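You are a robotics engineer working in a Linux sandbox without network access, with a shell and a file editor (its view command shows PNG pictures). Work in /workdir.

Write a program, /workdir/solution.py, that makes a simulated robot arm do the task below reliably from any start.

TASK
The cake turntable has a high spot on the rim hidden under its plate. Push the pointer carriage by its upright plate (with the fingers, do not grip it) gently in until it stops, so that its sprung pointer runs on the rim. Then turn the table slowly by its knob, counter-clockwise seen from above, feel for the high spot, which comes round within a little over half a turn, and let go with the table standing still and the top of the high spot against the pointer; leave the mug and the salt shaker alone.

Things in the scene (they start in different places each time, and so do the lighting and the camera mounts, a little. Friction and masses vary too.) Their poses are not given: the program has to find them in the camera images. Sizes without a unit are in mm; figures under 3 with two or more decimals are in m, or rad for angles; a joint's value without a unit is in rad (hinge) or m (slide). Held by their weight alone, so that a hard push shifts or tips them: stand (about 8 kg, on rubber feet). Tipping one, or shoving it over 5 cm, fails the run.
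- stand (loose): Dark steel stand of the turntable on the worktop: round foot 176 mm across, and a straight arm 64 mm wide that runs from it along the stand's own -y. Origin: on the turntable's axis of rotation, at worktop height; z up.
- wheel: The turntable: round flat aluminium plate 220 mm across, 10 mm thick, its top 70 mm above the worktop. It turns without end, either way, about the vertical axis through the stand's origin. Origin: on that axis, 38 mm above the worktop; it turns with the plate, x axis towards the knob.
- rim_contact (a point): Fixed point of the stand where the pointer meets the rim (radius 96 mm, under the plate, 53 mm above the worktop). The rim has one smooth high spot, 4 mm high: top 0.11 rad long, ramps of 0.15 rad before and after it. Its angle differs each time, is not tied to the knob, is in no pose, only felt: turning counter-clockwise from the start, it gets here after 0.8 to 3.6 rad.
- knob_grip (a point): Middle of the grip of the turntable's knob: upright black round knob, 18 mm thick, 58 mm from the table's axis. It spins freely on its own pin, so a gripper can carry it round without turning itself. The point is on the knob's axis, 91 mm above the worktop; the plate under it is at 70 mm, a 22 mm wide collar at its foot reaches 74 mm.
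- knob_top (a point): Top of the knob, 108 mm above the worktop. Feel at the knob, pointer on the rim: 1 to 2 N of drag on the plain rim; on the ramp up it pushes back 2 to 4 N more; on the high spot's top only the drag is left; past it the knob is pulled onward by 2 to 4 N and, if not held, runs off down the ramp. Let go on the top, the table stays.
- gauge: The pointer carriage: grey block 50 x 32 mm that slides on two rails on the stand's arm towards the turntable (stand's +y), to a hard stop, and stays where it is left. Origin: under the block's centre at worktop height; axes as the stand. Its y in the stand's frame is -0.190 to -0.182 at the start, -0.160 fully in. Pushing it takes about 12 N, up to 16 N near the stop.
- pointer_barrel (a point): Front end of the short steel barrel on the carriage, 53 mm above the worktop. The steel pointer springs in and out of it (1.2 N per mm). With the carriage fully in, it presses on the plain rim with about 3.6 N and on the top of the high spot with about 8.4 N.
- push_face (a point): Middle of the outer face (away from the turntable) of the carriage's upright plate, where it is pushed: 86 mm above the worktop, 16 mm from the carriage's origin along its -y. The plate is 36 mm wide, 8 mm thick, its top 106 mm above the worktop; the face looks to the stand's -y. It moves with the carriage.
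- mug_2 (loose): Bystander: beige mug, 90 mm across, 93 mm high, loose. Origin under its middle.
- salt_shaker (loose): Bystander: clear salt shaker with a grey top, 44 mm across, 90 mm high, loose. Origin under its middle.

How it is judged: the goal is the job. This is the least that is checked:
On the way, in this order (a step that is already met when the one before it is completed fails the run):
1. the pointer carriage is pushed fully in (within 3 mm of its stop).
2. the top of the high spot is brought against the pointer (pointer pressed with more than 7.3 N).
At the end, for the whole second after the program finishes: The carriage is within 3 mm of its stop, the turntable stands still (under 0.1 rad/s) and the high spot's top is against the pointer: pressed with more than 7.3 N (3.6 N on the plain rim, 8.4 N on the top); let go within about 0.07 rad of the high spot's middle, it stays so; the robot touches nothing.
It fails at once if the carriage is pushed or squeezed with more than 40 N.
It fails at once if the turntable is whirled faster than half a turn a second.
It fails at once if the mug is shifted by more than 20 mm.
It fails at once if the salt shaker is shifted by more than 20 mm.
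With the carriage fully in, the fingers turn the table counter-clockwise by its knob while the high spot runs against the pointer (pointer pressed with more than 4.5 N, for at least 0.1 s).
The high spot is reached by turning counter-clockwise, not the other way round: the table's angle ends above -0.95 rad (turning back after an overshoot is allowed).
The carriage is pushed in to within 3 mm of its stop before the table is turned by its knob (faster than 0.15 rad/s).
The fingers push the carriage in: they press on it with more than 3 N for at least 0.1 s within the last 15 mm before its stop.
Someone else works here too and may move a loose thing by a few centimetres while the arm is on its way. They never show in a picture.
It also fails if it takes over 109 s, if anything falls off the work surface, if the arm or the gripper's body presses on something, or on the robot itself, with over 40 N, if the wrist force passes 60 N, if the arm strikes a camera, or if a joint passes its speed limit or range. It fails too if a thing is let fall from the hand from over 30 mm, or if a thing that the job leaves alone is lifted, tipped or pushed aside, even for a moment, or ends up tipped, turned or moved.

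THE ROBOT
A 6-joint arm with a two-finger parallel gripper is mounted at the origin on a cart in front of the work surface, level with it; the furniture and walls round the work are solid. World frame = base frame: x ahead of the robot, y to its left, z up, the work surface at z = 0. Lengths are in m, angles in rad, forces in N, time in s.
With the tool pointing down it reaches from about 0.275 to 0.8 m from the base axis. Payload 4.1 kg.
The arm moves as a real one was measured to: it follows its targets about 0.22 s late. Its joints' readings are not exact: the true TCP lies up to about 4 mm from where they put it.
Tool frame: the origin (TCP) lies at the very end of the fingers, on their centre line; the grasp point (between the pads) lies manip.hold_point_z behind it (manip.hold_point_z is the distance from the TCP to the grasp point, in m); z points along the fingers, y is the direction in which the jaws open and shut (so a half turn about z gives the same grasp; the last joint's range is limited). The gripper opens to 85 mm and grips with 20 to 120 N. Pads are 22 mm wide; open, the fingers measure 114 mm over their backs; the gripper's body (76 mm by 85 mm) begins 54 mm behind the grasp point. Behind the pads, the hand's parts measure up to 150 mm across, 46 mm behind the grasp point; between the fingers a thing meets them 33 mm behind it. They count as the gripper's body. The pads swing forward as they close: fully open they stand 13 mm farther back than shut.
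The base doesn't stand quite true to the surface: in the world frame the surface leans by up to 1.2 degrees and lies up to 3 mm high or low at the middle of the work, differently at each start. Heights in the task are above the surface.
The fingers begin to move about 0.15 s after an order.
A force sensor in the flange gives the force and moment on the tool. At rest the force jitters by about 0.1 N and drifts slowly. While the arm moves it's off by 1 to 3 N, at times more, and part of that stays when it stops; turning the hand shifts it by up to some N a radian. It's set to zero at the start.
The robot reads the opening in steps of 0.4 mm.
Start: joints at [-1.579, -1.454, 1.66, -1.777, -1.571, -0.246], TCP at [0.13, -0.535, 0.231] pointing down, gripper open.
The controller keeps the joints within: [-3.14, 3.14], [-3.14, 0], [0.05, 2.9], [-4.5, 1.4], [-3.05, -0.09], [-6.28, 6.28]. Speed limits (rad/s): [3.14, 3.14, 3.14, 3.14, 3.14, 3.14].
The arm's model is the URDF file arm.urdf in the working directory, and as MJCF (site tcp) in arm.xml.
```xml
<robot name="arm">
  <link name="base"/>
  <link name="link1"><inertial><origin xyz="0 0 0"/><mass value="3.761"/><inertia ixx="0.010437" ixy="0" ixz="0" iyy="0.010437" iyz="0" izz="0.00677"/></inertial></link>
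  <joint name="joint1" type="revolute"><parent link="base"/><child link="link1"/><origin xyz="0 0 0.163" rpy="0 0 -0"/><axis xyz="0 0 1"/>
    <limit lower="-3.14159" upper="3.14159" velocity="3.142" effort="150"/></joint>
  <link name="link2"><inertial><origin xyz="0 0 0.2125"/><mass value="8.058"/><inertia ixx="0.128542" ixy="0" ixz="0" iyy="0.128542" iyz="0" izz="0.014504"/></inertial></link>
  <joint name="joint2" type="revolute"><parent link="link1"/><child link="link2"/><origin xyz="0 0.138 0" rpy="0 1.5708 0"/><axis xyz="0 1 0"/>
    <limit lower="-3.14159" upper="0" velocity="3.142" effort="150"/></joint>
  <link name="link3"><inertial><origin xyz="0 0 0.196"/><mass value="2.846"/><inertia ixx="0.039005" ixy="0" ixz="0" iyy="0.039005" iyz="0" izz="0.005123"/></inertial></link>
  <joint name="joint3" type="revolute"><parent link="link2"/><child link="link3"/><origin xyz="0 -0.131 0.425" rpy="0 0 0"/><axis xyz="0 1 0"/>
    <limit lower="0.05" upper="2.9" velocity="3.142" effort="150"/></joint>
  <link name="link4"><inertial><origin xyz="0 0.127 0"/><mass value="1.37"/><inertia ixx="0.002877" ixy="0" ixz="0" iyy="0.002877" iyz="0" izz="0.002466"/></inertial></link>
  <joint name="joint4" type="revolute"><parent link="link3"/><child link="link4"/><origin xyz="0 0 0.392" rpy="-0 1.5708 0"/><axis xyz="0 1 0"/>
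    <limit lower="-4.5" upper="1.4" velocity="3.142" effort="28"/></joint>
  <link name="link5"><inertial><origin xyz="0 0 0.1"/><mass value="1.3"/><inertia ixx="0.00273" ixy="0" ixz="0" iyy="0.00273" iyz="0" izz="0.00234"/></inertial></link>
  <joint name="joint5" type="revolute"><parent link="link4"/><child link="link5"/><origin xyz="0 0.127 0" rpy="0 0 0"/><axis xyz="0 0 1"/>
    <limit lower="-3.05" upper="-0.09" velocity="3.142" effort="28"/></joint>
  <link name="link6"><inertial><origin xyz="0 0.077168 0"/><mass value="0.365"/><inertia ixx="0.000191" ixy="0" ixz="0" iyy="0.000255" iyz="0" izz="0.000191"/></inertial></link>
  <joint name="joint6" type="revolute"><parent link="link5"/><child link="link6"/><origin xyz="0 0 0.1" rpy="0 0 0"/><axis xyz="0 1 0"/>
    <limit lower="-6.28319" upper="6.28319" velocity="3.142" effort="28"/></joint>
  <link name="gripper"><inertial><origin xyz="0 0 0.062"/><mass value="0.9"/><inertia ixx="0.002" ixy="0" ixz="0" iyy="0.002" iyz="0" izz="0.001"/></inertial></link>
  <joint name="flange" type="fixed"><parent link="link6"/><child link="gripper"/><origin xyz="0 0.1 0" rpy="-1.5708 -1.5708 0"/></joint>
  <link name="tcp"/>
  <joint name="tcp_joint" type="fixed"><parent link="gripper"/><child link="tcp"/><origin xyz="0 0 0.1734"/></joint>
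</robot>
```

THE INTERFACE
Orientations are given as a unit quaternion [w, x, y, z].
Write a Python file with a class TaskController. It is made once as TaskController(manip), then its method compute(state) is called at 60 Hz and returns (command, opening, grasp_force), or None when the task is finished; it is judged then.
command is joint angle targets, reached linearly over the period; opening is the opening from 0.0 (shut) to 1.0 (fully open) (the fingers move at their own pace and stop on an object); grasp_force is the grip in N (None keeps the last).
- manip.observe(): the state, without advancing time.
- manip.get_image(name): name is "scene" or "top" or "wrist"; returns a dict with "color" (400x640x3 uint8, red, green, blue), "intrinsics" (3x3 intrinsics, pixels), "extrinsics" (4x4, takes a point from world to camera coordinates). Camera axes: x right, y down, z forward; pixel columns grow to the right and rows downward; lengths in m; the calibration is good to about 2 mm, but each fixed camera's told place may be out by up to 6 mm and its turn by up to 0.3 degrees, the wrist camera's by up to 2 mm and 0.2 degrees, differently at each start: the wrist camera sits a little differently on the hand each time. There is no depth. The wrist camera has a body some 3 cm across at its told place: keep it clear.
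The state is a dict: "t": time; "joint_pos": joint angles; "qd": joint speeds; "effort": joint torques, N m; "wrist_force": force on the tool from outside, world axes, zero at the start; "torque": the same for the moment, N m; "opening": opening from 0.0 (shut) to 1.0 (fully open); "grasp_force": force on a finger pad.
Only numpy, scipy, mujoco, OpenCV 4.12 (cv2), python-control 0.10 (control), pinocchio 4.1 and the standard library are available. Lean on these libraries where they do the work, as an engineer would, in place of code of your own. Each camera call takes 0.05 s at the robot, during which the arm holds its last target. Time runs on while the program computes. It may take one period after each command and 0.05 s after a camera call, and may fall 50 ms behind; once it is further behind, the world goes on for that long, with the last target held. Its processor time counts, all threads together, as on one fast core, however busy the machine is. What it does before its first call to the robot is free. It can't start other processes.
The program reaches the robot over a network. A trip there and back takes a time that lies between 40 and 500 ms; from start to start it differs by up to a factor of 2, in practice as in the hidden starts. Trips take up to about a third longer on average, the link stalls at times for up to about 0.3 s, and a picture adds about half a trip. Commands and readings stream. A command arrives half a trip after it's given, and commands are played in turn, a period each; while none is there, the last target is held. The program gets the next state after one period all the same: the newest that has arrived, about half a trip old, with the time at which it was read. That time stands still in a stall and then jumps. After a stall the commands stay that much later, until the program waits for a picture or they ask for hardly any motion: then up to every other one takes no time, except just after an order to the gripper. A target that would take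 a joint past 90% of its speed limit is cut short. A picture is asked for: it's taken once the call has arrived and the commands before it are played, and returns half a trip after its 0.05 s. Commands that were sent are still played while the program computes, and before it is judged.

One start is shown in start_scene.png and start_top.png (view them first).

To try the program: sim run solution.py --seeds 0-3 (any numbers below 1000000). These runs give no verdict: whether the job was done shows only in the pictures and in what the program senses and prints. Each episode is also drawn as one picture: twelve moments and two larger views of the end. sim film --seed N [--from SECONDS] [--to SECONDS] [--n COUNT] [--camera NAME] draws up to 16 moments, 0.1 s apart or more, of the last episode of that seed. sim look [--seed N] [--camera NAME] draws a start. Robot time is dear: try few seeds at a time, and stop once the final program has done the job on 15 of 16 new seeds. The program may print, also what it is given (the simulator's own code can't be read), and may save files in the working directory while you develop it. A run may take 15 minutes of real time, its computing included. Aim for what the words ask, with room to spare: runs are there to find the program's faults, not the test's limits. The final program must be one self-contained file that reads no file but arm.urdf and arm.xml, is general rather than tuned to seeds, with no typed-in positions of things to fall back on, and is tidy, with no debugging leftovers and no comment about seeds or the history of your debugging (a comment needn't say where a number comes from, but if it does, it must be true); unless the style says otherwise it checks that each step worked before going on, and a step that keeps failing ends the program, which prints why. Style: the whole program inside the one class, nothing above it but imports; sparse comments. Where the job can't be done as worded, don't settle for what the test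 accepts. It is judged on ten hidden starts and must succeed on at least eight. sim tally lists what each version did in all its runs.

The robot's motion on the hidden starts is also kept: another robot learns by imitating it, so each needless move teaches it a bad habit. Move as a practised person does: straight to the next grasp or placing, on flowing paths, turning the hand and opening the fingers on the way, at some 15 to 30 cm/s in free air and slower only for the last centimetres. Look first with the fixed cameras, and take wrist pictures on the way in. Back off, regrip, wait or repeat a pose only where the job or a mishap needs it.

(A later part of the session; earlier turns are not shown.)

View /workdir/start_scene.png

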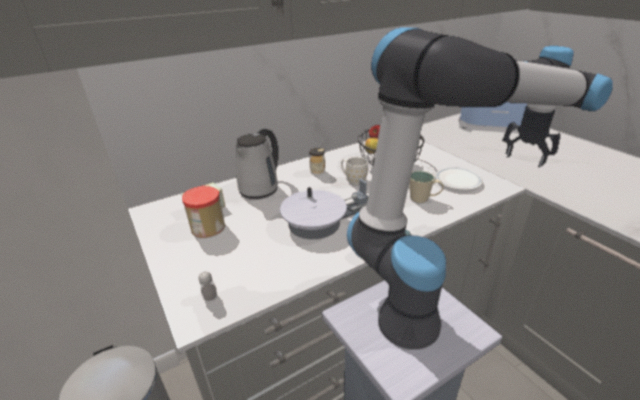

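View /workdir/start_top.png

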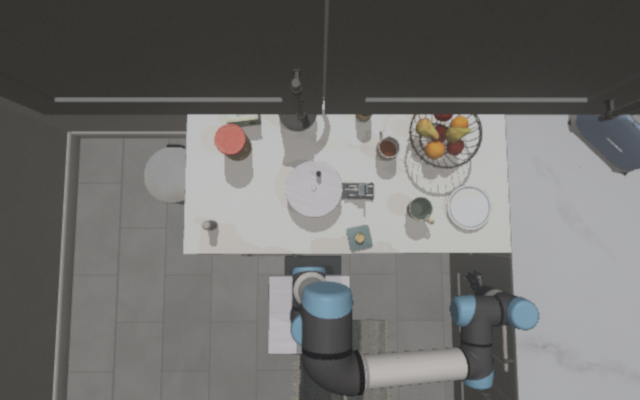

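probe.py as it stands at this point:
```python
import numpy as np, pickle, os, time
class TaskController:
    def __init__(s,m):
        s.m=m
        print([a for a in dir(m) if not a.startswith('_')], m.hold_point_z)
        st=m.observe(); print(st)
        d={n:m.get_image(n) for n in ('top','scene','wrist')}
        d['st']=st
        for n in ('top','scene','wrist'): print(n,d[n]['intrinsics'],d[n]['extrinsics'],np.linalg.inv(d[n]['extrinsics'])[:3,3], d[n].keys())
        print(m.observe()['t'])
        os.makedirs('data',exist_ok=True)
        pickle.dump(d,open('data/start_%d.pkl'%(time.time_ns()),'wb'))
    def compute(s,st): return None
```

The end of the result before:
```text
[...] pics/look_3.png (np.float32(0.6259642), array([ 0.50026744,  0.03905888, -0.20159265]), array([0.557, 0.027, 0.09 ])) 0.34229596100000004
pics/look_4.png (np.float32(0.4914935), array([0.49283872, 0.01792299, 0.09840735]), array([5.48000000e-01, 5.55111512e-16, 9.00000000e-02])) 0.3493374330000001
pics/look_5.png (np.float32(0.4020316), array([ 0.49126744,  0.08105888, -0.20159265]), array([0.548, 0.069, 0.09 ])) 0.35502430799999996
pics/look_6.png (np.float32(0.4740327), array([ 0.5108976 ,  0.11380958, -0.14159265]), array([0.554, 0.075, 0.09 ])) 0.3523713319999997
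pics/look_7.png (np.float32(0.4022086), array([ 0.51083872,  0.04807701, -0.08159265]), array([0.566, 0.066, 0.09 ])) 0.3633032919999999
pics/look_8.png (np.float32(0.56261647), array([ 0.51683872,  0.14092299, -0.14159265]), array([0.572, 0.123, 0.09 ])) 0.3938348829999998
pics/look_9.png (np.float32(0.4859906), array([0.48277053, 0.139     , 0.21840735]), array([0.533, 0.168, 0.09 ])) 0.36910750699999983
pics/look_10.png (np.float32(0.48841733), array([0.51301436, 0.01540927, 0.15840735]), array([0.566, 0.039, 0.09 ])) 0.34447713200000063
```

```bash
cd /workdir; cp base.txt probe.py; cat >> probe.py <<'E'
    def run(self):
        shots={'top':self.manip.get_image('top')}
        _,pose,knob=self.survey(shots['top']); print(pose,knob)
        W=lambda x,y,z:self.place(pose,[[x,y,z]])[0]
        self.opening=0.0
        yield from self.move(W(0,-0.2,0.2),pose[2],2.5)
        shots['a']=self.manip.get_image('wrist')
        for _ in range(40): yield
        shots['a2']=self.manip.get_image('wrist')
        yield from self.move(W(0,-0.23,0.13),pose[2],1)
        for _ in range(30): yield
        shots['b']=self.manip.get_image('wrist')
        self.opening=0.6
        yield from self.move(W(0,-0.16,0.2),pose[2],1)
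        for _ in range(30): yield
        shots['c']=self.manip.get_image('wrist')
        yield from self.move(np.r_[knob[0],knob[1]-0.03,0.15],pose[2],1.5)
        for _ in range(30): yield
        shots['d']=self.manip.get_image('wrist')
        yield from self.move(W(0.058,0,0.15),pose[2],1)
        log=[]
        for i in range(60*16):
            a=0.25*i/60
            self.aim(W(0.058*np.cos(a),0.058*np.sin(a),0.15),pose[2]); log.append((self.state,self.pos)); yield
        for i in range(90): log.append((self.state,self.pos)); yield
        pickle.dump((shots,pose,knob,log),open('data/p_%d.pkl'%time.time_ns(),'wb'))
E
sim run probe.py --seeds 4-4; cat > t3.py <<'E'
import pickle,glob,cv2,numpy as np
s,pose,knob,log=pickle.load(open(sorted(glob.glob('data/p_*'))[-1],'rb'))
im=[s[k]['color'] for k in ('a','b','c','d')]
cv2.imwrite('m.png',cv2.resize(np.vstack([np.hstack(im[:2]),np.hstack(im[2:])])[...,::-1],None,fx=1.5,fy=1.5,interpolation=cv2.INTER_CUBIC))
for k in s: print(k,np.linalg.inv(s[k]['extrinsics'])[:3,3])
E
python t3.py; python -c "import matplotlib"
```

View /workdir/m.png

```text
seed 4: ran (29.52 s)
  peaks (forces smoothed over 0.04 s; joint_speed as a share of its limit): {'wrist_N': 0.6, 'joint_speed': 0.37}
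  printed:
    [ 0.49631773  0.05106265 -0.26159265] [0.554 0.045 0.09 ]
seed 4 drawn, picture: /workdir/pics/film_2_4.png
1 run
top [ 0.35316467 -0.03050762  1.39630139]
a [ 0.42106822 -0.22845329  0.34275596]
a2 [ 0.42428962 -0.22343873  0.34232845]
b [ 0.41658478 -0.25223812  0.27275532]
c [ 0.43461865 -0.18488704  0.34224119]
d [ 0.53363296 -0.06638259  0.29235679]
```

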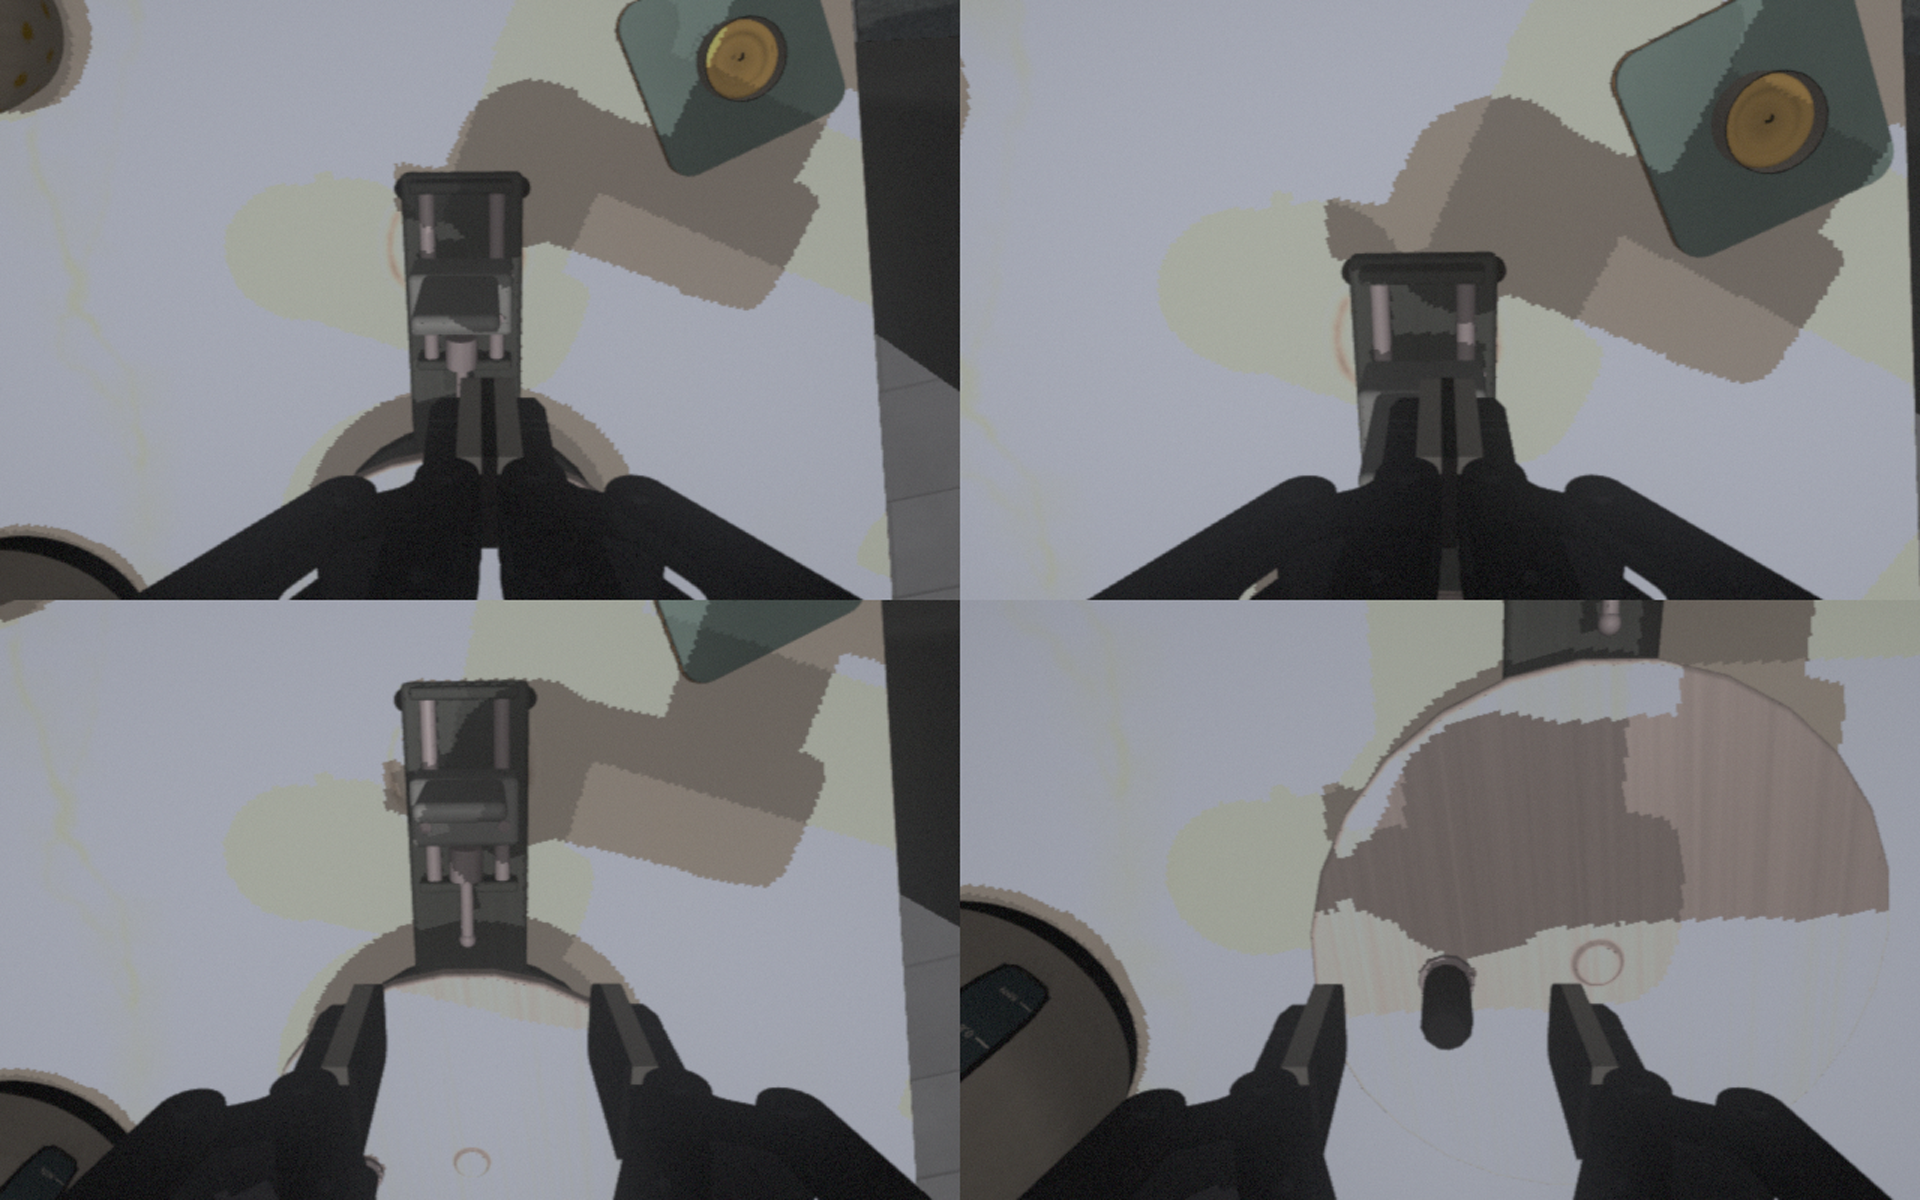

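```bash
cd /workdir; cat > t4.py <<'E'
import pickle,glob,cv2,numpy as np
import matplotlib; matplotlib.use('Agg'); import matplotlib.pyplot as plt
exec(open('base.txt').read()); T=TaskController(None)
s,pose,knob,log=pickle.load(open(sorted(glob.glob('data/p_*'))[-1],'rb'))
t=np.array([l[0]['t'] for l in log]);g=lambda k:np.array([l[0][k] for l in log])
p=np.array([T.fk(q)[0] for q in g('joint_pos')]);c=np.array([l[1] for l in log])
f,a=plt.subplots(5,1,figsize=(16,14))
a[0].plot(t,g('wrist_force'));a[1].plot(t,g('torque'));a[2].plot(t,g('qd'));a[3].plot(t,(p-c)*1000);a[4].plot(t,t-np.arange(len(t))/60)
for x in a:x.grid()
plt.tight_layout();plt.savefig('m.png')
def rect(im,z,res=0.0002):
    P=im['intrinsics']@im['extrinsics'][:3]
    X,Y=np.meshgrid(np.arange(-0.05,0.05,res),np.arange(-0.08,-0.27,-res))
    pts=T.place(pose,np.c_[X.ravel(),Y.ravel(),np.full(X.size,z)]).reshape(*X.shape,3)
    o=np.stack([T.sample(im['color'][...,i].astype(np.float32),P,pts) for i in (2,1,0)],-1)
    return (255*(o/200)**0.7).clip(0,255).astype(np.uint8)
cv2.imwrite('m2.png',np.hstack([rect(s[k],0.014) for k in ('a2','b','c','d')]))
E
python t4.py
```

View /workdir/m.png

View /workdir/m2.png

```text
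Traceback (most recent call last):
  File "/workdir/t4.py", line 3, in <module>
    exec(open('base.txt').read()); T=TaskController(None)
                                     ~~~~~~~~~~~~~~^^^^^^
  File "<string>", line 13, in __init__
AttributeError: 'TaskController' object has no attribute 'run'
```

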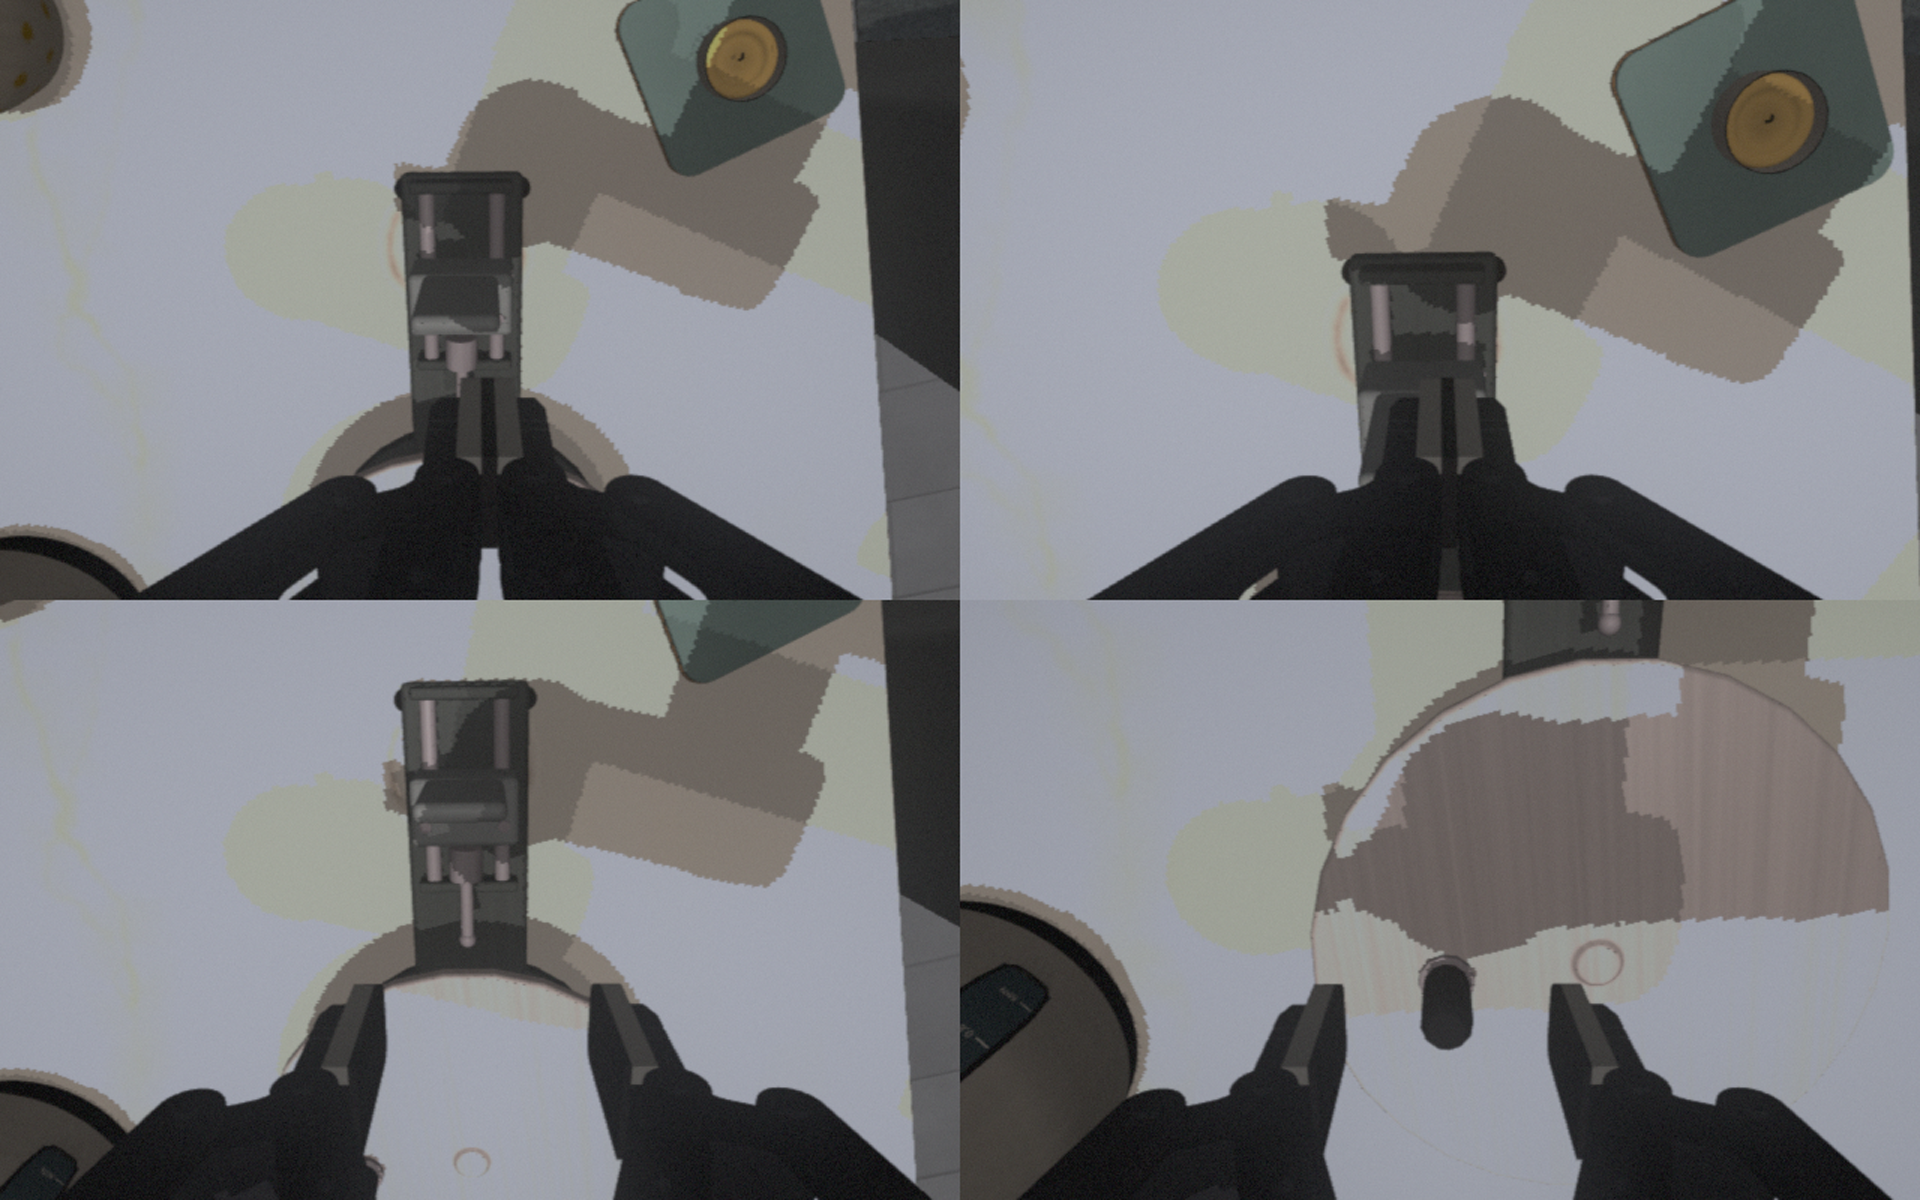

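```text
The path /workdir/m2.png does not exist. Please provide a valid path.
```

```bash
cd /workdir; sed -i "s/base.txt/probe.py/" t4.py; python t4.py
```

View /workdir/m.png

View /workdir/m2.png

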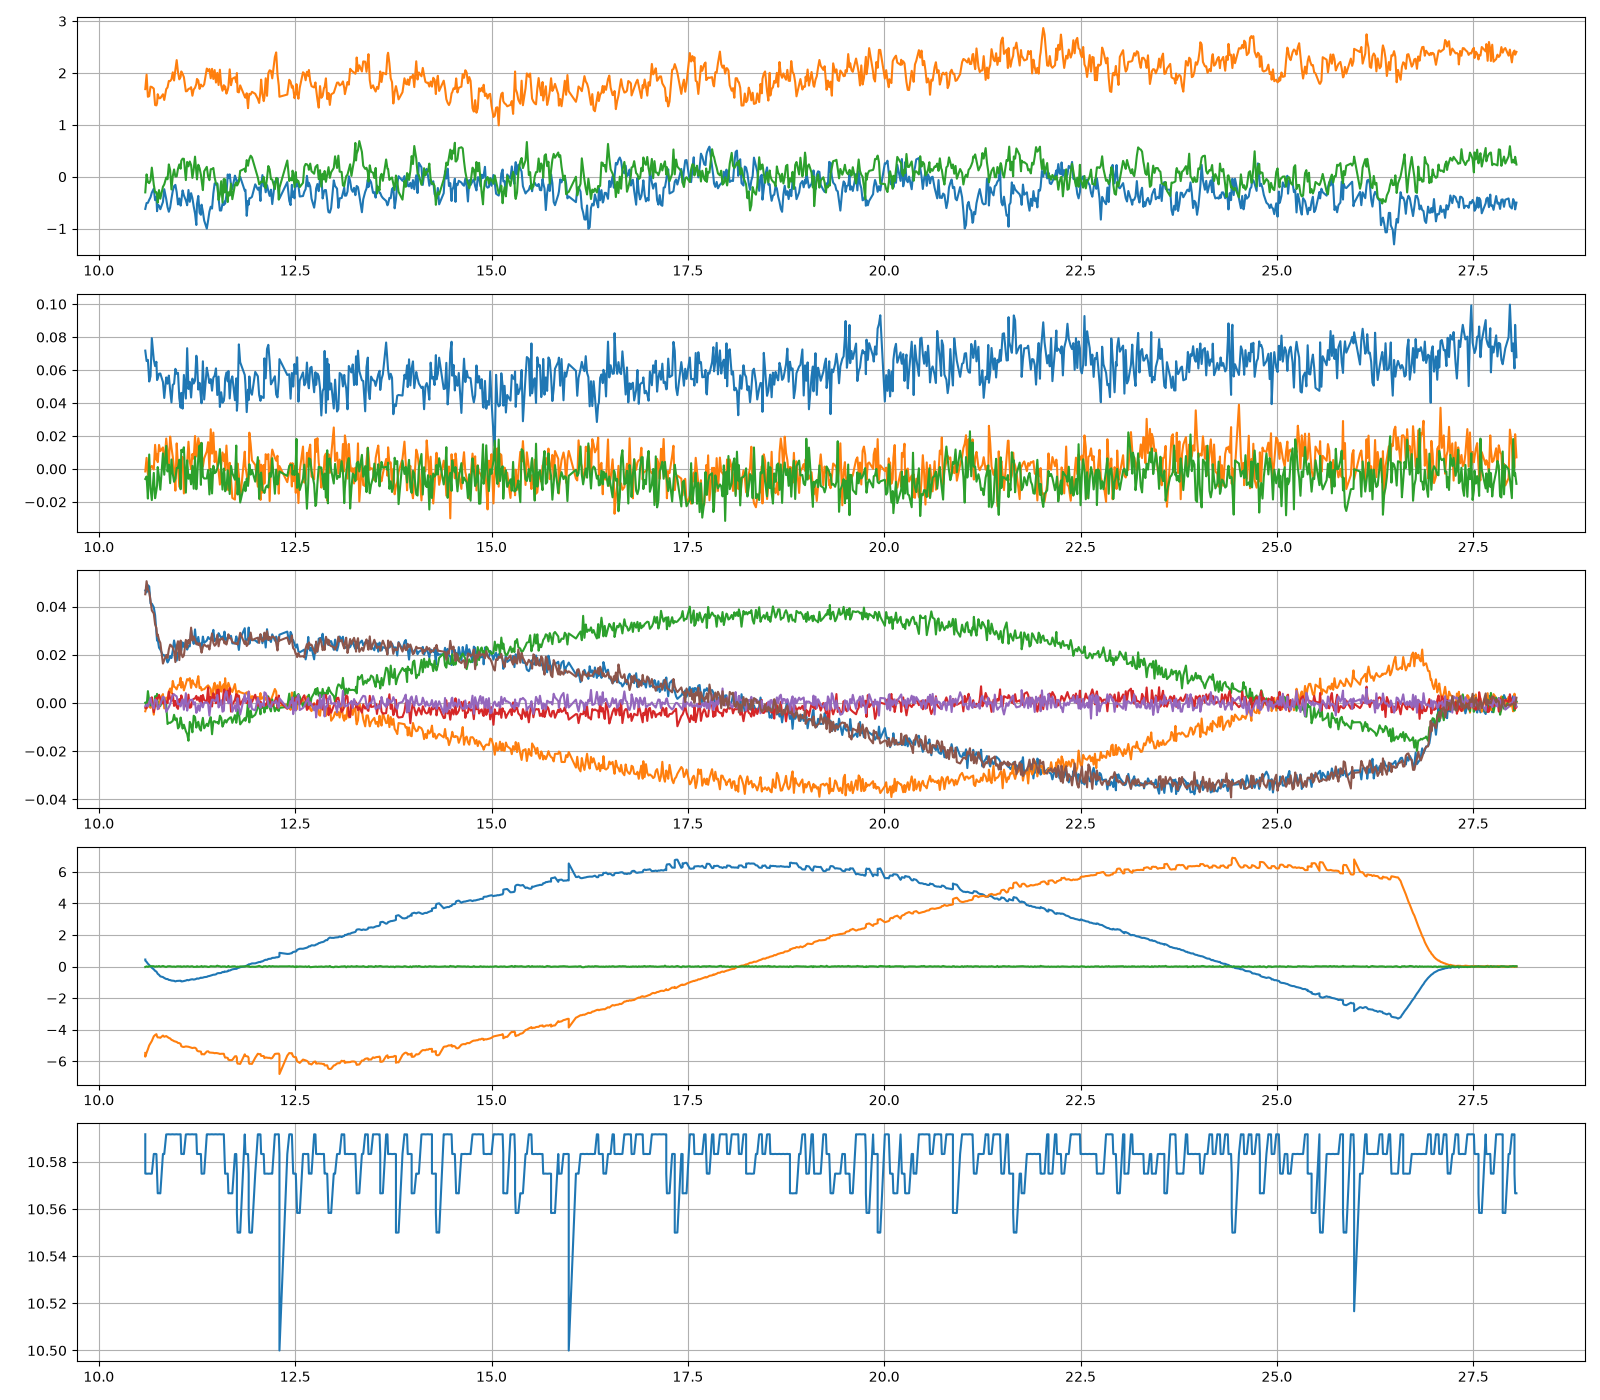

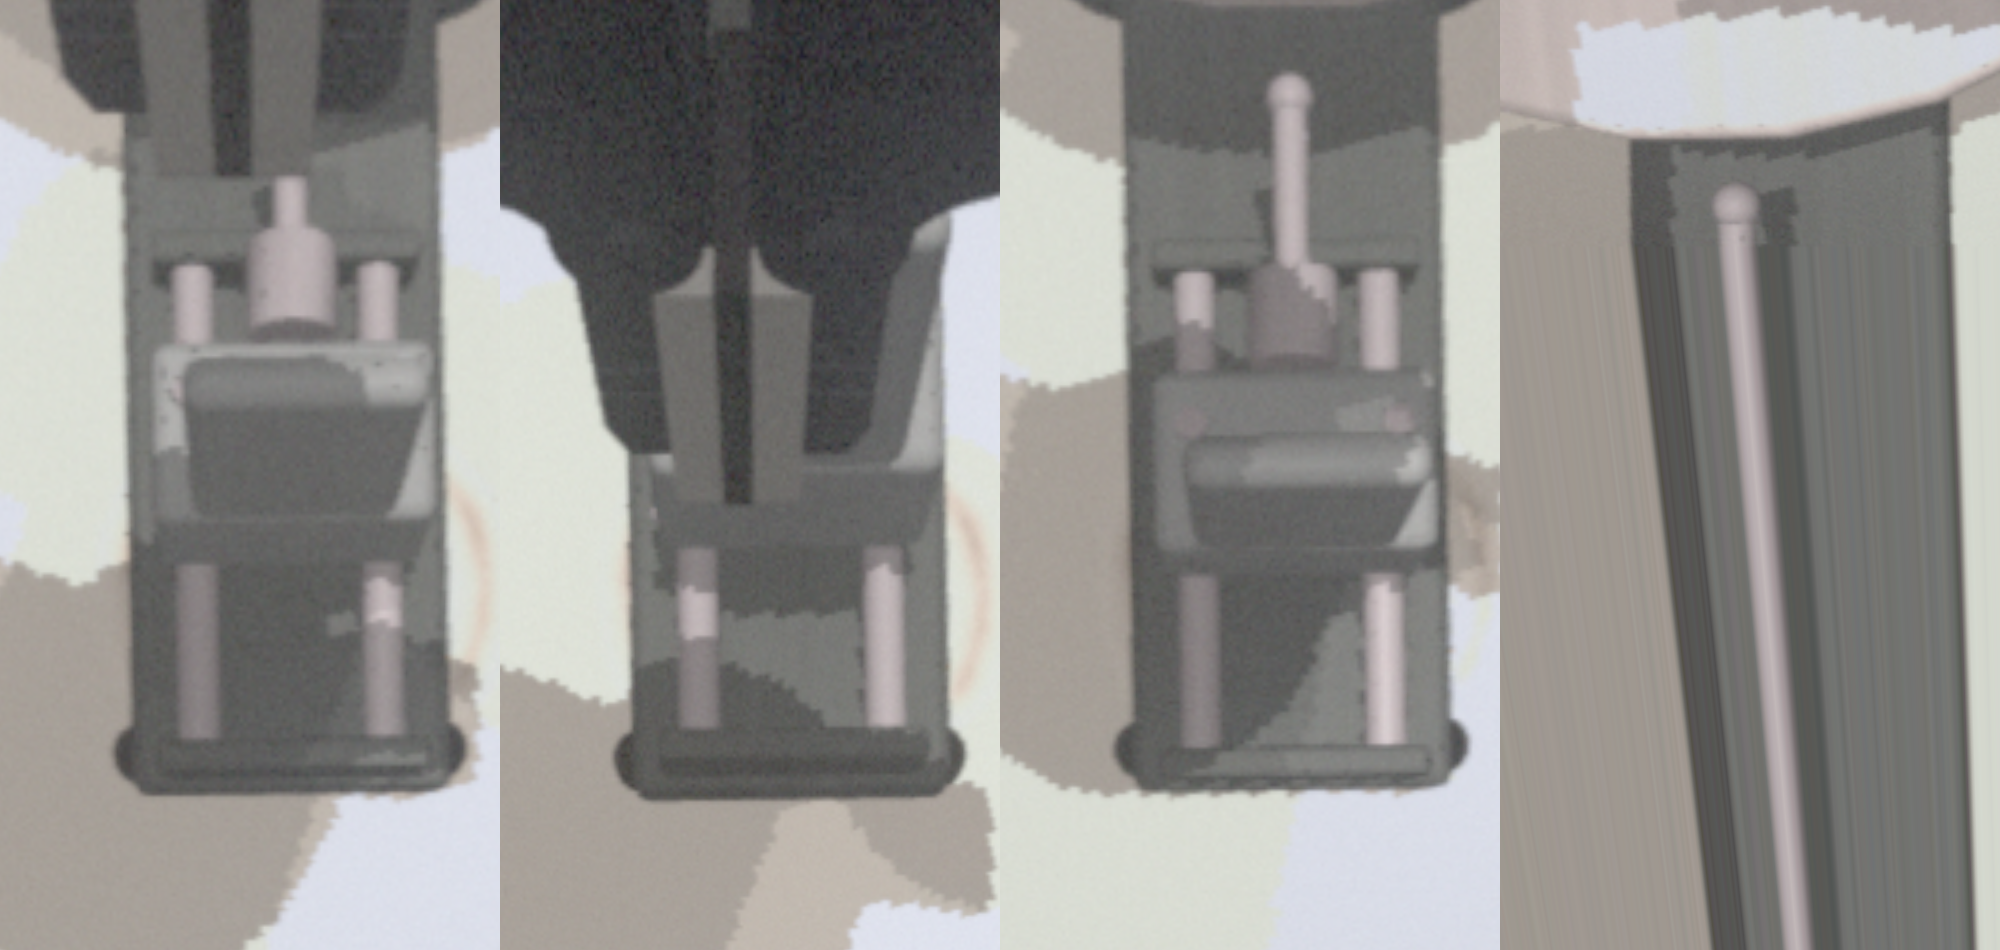

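```bash
cd /workdir; cat > t5.py <<'E'
import pickle,glob,cv2,numpy as np
exec(open('probe.py').read()); T=TaskController(None)
s,pose,knob,log=pickle.load(open(sorted(glob.glob('data/p_*'))[-1],'rb'))
def rect(im,z,res=0.00025):
    P=im['intrinsics']@im['extrinsics'][:3]
    X,Y=np.meshgrid(np.arange(-0.125,0.125,res),np.arange(0.125,-0.125,-res))
    pts=T.place(pose,np.c_[X.ravel(),Y.ravel(),np.full(X.size,z)]).reshape(*X.shape,3)
    o=np.stack([T.sample(im['color'][...,i].astype(np.float32),P,pts) for i in (2,1,0)],-1)
    return (255*(o/200)**0.7).clip(0,255).astype(np.uint8)
z=cv2.resize(s['d']['color'][220:320,275:375,::-1],(1000,1000),interpolation=cv2.INTER_CUBIC)
cv2.imwrite('m2.png',np.hstack([rect(s['d'],0.07),(255*(z/200)**0.7).clip(0,255).astype(np.uint8)]))
E
python t5.py
```

View /workdir/m2.png

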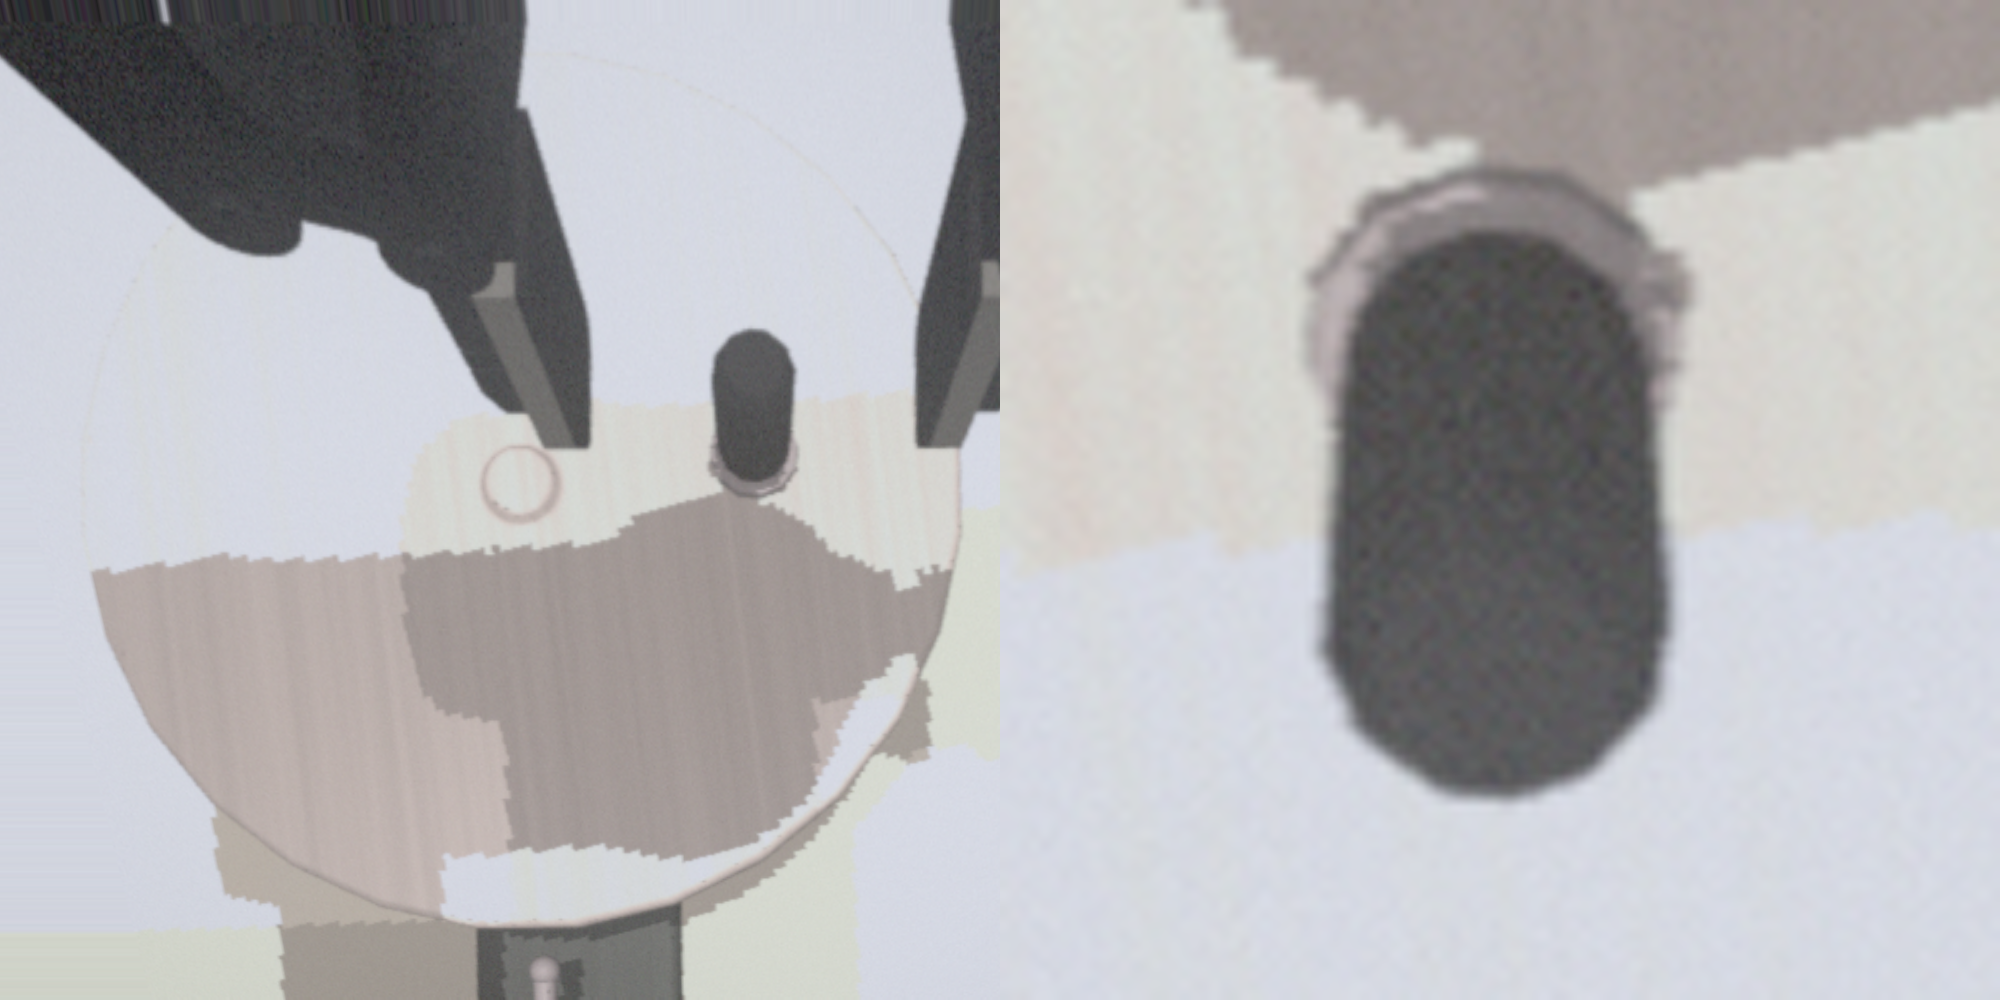

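```bash
cd /workdir; cat > v1.py <<'E'
import pickle, time
import cv2
import mujoco
import numpy as np
from scipy.interpolate import BPoly


class TaskController:
    DT = 1 / 60
    CRANK = 0.058
    def __init__(self, manip):
        self.manip = manip
        self.model = mujoco.MjModel.from_xml_path("arm.xml")
        self.data = mujoco.MjData(self.model)
        self.opening, self.grip = 1.0, 20.0
        self.job = self.run()
        self.q = None
        self.log=[]; self.shots=[]; self.phase=''; self.info={}

    def compute(self, state):
        self.state = state
        self.tcp, R = self.fk(state["joint_pos"])
        if self.q is None:
            self.q = np.array(state["joint_pos"], float)
            self.pos, self.yaw = self.tcp, np.arctan2(R[0, 0], -R[1, 0])
        try:
            next(self.job)
        except StopIteration:
            pickle.dump((self.shots,self.log,self.info),open('data/r_%d.pkl'%time.time_ns(),'wb'))
            return None
        self.log.append((self.phase,state,self.tcp,self.pos))
        return self.q.copy(), self.opening, self.grip

    def fk(self, q):
        self.data.qpos[:] = q
        mujoco.mj_kinematics(self.model, self.data)
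        return self.data.site_xpos[0].copy(), self.data.site_xmat[0].reshape(3, 3).copy()

    def aim(self, pos, yaw):
        c, s = np.cos(yaw), np.sin(yaw)
        goal = np.array([[s, -c, 0], [-c, -s, 0], [0, 0, -1]])
        jac = np.zeros((6, 6))
        for _ in range(3):
            p, R = self.fk(self.q)
            mujoco.mj_comPos(self.model, self.data)
            mujoco.mj_jacSite(self.model, self.data, jac[:3], jac[3:], 0)
            self.q = self.q + np.linalg.solve(jac, np.r_[pos - p, cv2.Rodrigues(goal @ R.T)[0].ravel()])
        self.pos, self.yaw = np.array(pos, float), yaw

    def glide(self, points, yaw, speed, end_speed=0.0, accel=0.6):
        curve = BPoly(np.array([self.pos, *points])[:, None], [0, 1])
        u = np.linspace(0, 1, 200)
        arc = np.r_[0, np.cumsum(np.linalg.norm(np.diff(curve(u), axis=0), axis=1))]
        yaw0, s, v = self.yaw, 0.0, 0.0
        while s < arc[-1]:
            v = min(speed, v + accel * self.DT, np.sqrt(end_speed**2 + accel * (arc[-1] - s)))
            s = min(arc[-1], s + v * self.DT)
            share = s / arc[-1]
            self.aim(curve(np.interp(s, arc, u)), yaw0 + (yaw - yaw0) * share**2 * (3 - 2 * share))
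            yield

    @staticmethod
    def place(pose, pts):
        pose, pts = np.asarray(pose, float), np.asarray(pts, float)
        x, y, z, yaw = (pose[..., i, None] for i in range(4))
        c, s = np.cos(yaw), np.sin(yaw)
        return np.stack([x + c * pts[:, 0] - s * pts[:, 1], y + s * pts[:, 0] + c * pts[:, 1], z + pts[:, 2]], -1)

    @staticmethod
    def ring(radius, z, angles):
        return np.c_[radius * np.cos(angles), radius * np.sin(angles), np.full(len(angles), z)]

    def view(self, shot):
        P = shot["intrinsics"] @ shot["extrinsics"][:3]
        grey = cv2.cvtColor(shot["color"].astype(np.float32), cv2.COLOR_RGB2GRAY)
        shade = np.log(cv2.GaussianBlur(grey, (0, 0), 0.7) + 10)

        def sample(pts):
            h = pts @ P[:, :3].T + P[:, 3]
            return cv2.remap(shade, (h[..., :2] / h[..., 2:]).astype(np.float32), None, cv2.INTER_LINEAR,
                             borderMode=cv2.BORDER_REPLICATE)
        return sample, np.linalg.inv(shot["extrinsics"])[:3, 3]

    def look(self,name):
        s=self.manip.get_image(name); self.shots.append(s); return self.view(s)

    @staticmethod
    def search(score, pose, spans, counts):
        axes = [p + np.linspace(-s, s, n) for p, s, n in zip(pose, spans, counts)]
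        poses = np.stack(np.meshgrid(*axes), -1).reshape(-1, 4)
        scores = score(poses)
        return poses[scores.argmax()], scores.max()

    def survey(self, sample):
        grid = np.stack(np.meshgrid(np.arange(0.2, 0.8, 0.003), np.arange(-0.6, 0.6, 0.003), [0.09]), -1)[:, :, 0]
        flat = sample(grid)
        spot = cv2.erode(flat, cv2.circle(np.zeros((19, 19), np.uint8), (9, 9), 8, 1)) - flat
        peaks = (spot == cv2.dilate(spot, np.ones((9, 9)))) & (spot > 0.1)
        ys = np.linspace(-0.135, -0.225, 5)
        arm = [[x, y, 0.015] for x in (-0.027, 0.027) for y in ys] + [[x, -0.234, 0.015] for x in (-0.02, 0, 0.02)]
        beside = [[x, y, 0.015] for x in (-0.045, 0.045) for y in ys] + [[x, -0.26, 0.015] for x in (-0.02, 0, 0.02)]
        plate = self.ring(0.098, 0.07, np.arange(16) * np.pi / 8)
        yaws = np.arange(-np.pi, np.pi, 0.06)
        best = (0, None, None)
        for knob in grid[peaks][np.argsort(-spot[peaks])[:5]]:
            hubs = knob + self.ring(self.CRANK, -0.09, np.arange(0, 2 * np.pi, 0.1))
            poses = np.c_[np.repeat(hubs, len(yaws), 0), np.tile(yaws, len(hubs))]
            dark, light, top = (sample(self.place(poses, pts)) for pts in (arm, beside, plate))
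            score = np.minimum(light.mean(1), top.mean(1)) - dark.mean(1) - 2 * top.std(1)
            if score.max() > best[0]:
                best = (score.max(), poses[score.argmax()], knob)
        return best

    def fit_arm(self, sample, stand):
        mid = 0.2
        def score(poses, gap, n):
            ys, xs = np.linspace(-0.218, -0.14, n) + mid, np.linspace(-0.024, 0.024, n)
            edges = [([[-0.032, y, 0.012] for y in ys], [-gap, 0, 0]), ([[0.032, y, 0.012] for y in ys], [gap, 0, 0]),
                     ([[x, mid - 0.242, 0.01] for x in xs], [0, -gap, 0])]
            steps = [np.tanh((sample(self.place(poses, np.add(pts, out))) - sample(self.place(poses, np.subtract(pts, out)))) / 0.5).mean(1)
                     for pts, out in edges]
            return (np.mean(steps, 0) + np.min(steps, 0)) / 2
        pose = np.r_[self.place(stand, [[0, -mid, 0]])[0], stand[3]]
        pose, fit = self.search(lambda p: score(p, 0.003, 6), pose, (0.068, 0.068, 0, 0.35), (35, 35, 1, 15))
        pose, fit = self.search(lambda p: score(p, 0.0015, 16), pose, (0.004, 0.004, 0, 0.06), (9, 9, 1, 9))
        pose, fit = self.search(lambda p: score(p, 0.0008, 32), pose, (0.0012, 0.0012, 0, 0.02), (9, 9, 1, 9))
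        return np.r_[self.place(pose, [[0, mid, 0]])[0], pose[3]], fit

    def fit_plate(self, sample, stand):
        def score(poses, gap, n):
            a = np.linspace(0, 2 * np.pi, n, endpoint=False)
            inner, outer = (sample(self.place(poses, self.ring(0.1095 + d, 0.069, a))) for d in (-gap, gap))
            return np.tanh(np.abs(outer - inner) / 0.1).mean(1)
        pose, fit = self.search(lambda p: score(p, 0.0012, 60), stand, (0.012, 0.012, 0.008, 0), (17, 17, 7, 1))
        return self.search(lambda p: score(p, 0.0006, 180), pose, (0.002, 0.002, 0.003, 0), (9, 9, 9, 1))

    def fit_knob(self, sample, eye, guess):
        def score(poses, gap):
            a = np.linspace(-1.1, 1.1, 7)
            side = np.array([[0, s, z] for s in (-1, 1) for z in np.linspace(0.08, 0.1, 5)])
            inner, outer = (sample(self.place(poses, np.r_[side * [1, 0.009 + d, 1], self.ring(0.0085 + d, 0.107, a),
                                                           self.ring(-0.0087 - d, 0.075, a)])) for d in (-gap, gap))
            return np.tanh((outer - inner) / 0.5).mean(1)
        pose = np.r_[guess, np.arctan2(guess[1] - eye[1], guess[0] - eye[0])]
        pose, fit = self.search(lambda p: score(p, 0.002), pose, (0.036, 0.036, 0, 0), (49, 49, 1, 1))
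        pose[3] = np.arctan2(pose[1] - eye[1], pose[0] - eye[0])
        pose, fit = self.search(lambda p: score(p, 0.0007), pose, (0.003, 0.003, 0, 0), (25, 25, 1, 1))
        return pose[:3], fit

    def run(self):
        fit, stand, knob = self.survey(self.look("top")[0])
        bearing = np.arctan2(knob[1] - stand[1], knob[0] - stand[0]) - stand[3]
        print('top',fit,stand,bearing)
        at = lambda x, y, z: self.place(stand, [[x, y, z]])[0]
        self.opening = 0.0
        self.phase='go'
        yield from self.glide([at(0, -0.26, 0.22), at(0, -0.22, 0.18)], stand[3], 0.3)
        stand, fit = self.fit_arm(self.look("wrist")[0], stand)
        print('arm',stand,fit); self.info['stand']=stand
        self.phase='down'
        yield from self.glide([at(0, -0.235, 0.13), at(0, -0.24, 0.08), at(0, -0.232, 0.08), at(0, -0.224, 0.08)], stand[3], 0.18, 0.02)
        self.phase='push'
        ahead = at(0, 1, 0) - at(0, 0, 0)
        zero = self.state['wrist_force']
        y=-0.224
        while y<-0.175 and (zero-self.state['wrist_force'])@ahead<22:
            y+=self.DT*(0.02 if y<-0.196 else 0.002)
            self.aim(at(0,y,0.08),stand[3]); yield
        for _ in range(40): yield
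        self.phase='over'
        knob = at(self.CRANK*np.cos(bearing), self.CRANK*np.sin(bearing), 0)
        for i,_ in enumerate(self.glide([at(0, -0.225, 0.09), at(0, -0.21, 0.18), at(0, -0.17, 0.16), knob - 0.02*ahead + [0,0,0.15]], stand[3], 0.25)):
            if self.pos[2]>0.11: self.opening=0.6
            yield
        sample, eye = self.look('wrist')
        hub, fit = self.fit_plate(sample, stand)
        knob, fit2 = self.fit_knob(sample, eye, np.r_[knob[:2], hub[2]])
        print('hub',hub,fit,'knob',knob,fit2,np.linalg.norm(knob-hub[:3]))
        self.phase='grip'
        yield from self.glide([knob+[0,0,0.135],knob+[0,0,0.12],knob+[0,0,0.081]], stand[3], 0.15)
        for _ in range(10): yield
        zf=[]
        self.opening=0
        for _ in range(20):
            zf.append(self.state['wrist_force']); yield
        zero=np.mean(zf,0)
        for _ in range(70): yield
        self.phase='turn'
        a0=np.arctan2(*(knob-hub[:3])[1::-1]); a=a0
        c=self.pos-self.ring(self.CRANK,0,[a])[0]
        self.info.update(hub=hub,knob=knob,c=c.copy(),zero=zero,a0=a0)
        while a<a0+4.0:
            a+=0.25*self.DT
            f=self.state['wrist_force']-zero
            r=(self.tcp-c)*[1,1,0]; r/=np.linalg.norm(r)
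            c=c+(r*(f@r)+np.array([0,0,f[2]]))*0.00004*self.DT
            if np.linalg.norm(f)>30: print('abort'); break
            self.aim(c+self.ring(self.CRANK,0,[a])[0],self.yaw); yield
        print(c-self.info['c'])
        self.phase='off'
        self.opening=0.6
        for _ in range(40): yield
        yield from self.glide([self.pos+[0,0,0.06]], self.yaw, 0.2)
E
cat > t6.py <<'E'
import pickle,glob,cv2,numpy as np,time
from v1 import *
T=TaskController(None)
s,pose,knob,log=pickle.load(open(sorted(glob.glob('data/p_*'))[-1],'rb'))
t=time.process_time();f,st,k=T.survey(T.view(s['top'])[0]);print(f,st,k,time.process_time()-t)
for n in ('a','a2','b','c'):
    t=time.process_time();r=T.fit_arm(T.view(s[n])[0],st+[0.03,-0.02,0,0.1]);print(n,r,time.process_time()-t)
v=T.view(s['d']);t=time.process_time();h=T.fit_plate(v[0],r[0]);print(h,time.process_time()-t)
kk=T.fit_knob(*v,np.r_[k[:2],h[0][2]]);print(kk,np.linalg.norm(kk[0]-h[0][:3]),time.process_time()-t)
E
OMP_NUM_THREADS=1 python t6.py
```

```text
0.45303068 [ 0.49658044  0.05318496  0.         -0.26159265] [0.554 0.045 0.09 ] 0.18218405800000004
a (array([ 0.50152259,  0.05344046,  0.        , -0.24659265]), np.float32(0.77912015)) 0.15615408800000008
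a2 (array([ 0.50085224,  0.05398213,  0.        , -0.24159265]), np.float32(0.7789645)) 0.15247839699999988
b (array([ 0.49988069,  0.05381896,  0.        , -0.23659265]), np.float32(0.6313001)) 0.13219284100000017
c (array([ 0.50192259,  0.05374046,  0.        , -0.24659265]), np.float32(0.768952)) 0.15006756300000013
(array([ 0.50242259,  0.05174046,  0.00266667, -0.24659265]), np.float32(0.51911265)) 0.06037002600000019
(array([0.56      , 0.04275   , 0.00266667]), np.float32(0.7486663)) 0.05827508930837131 0.07341756099999985
```

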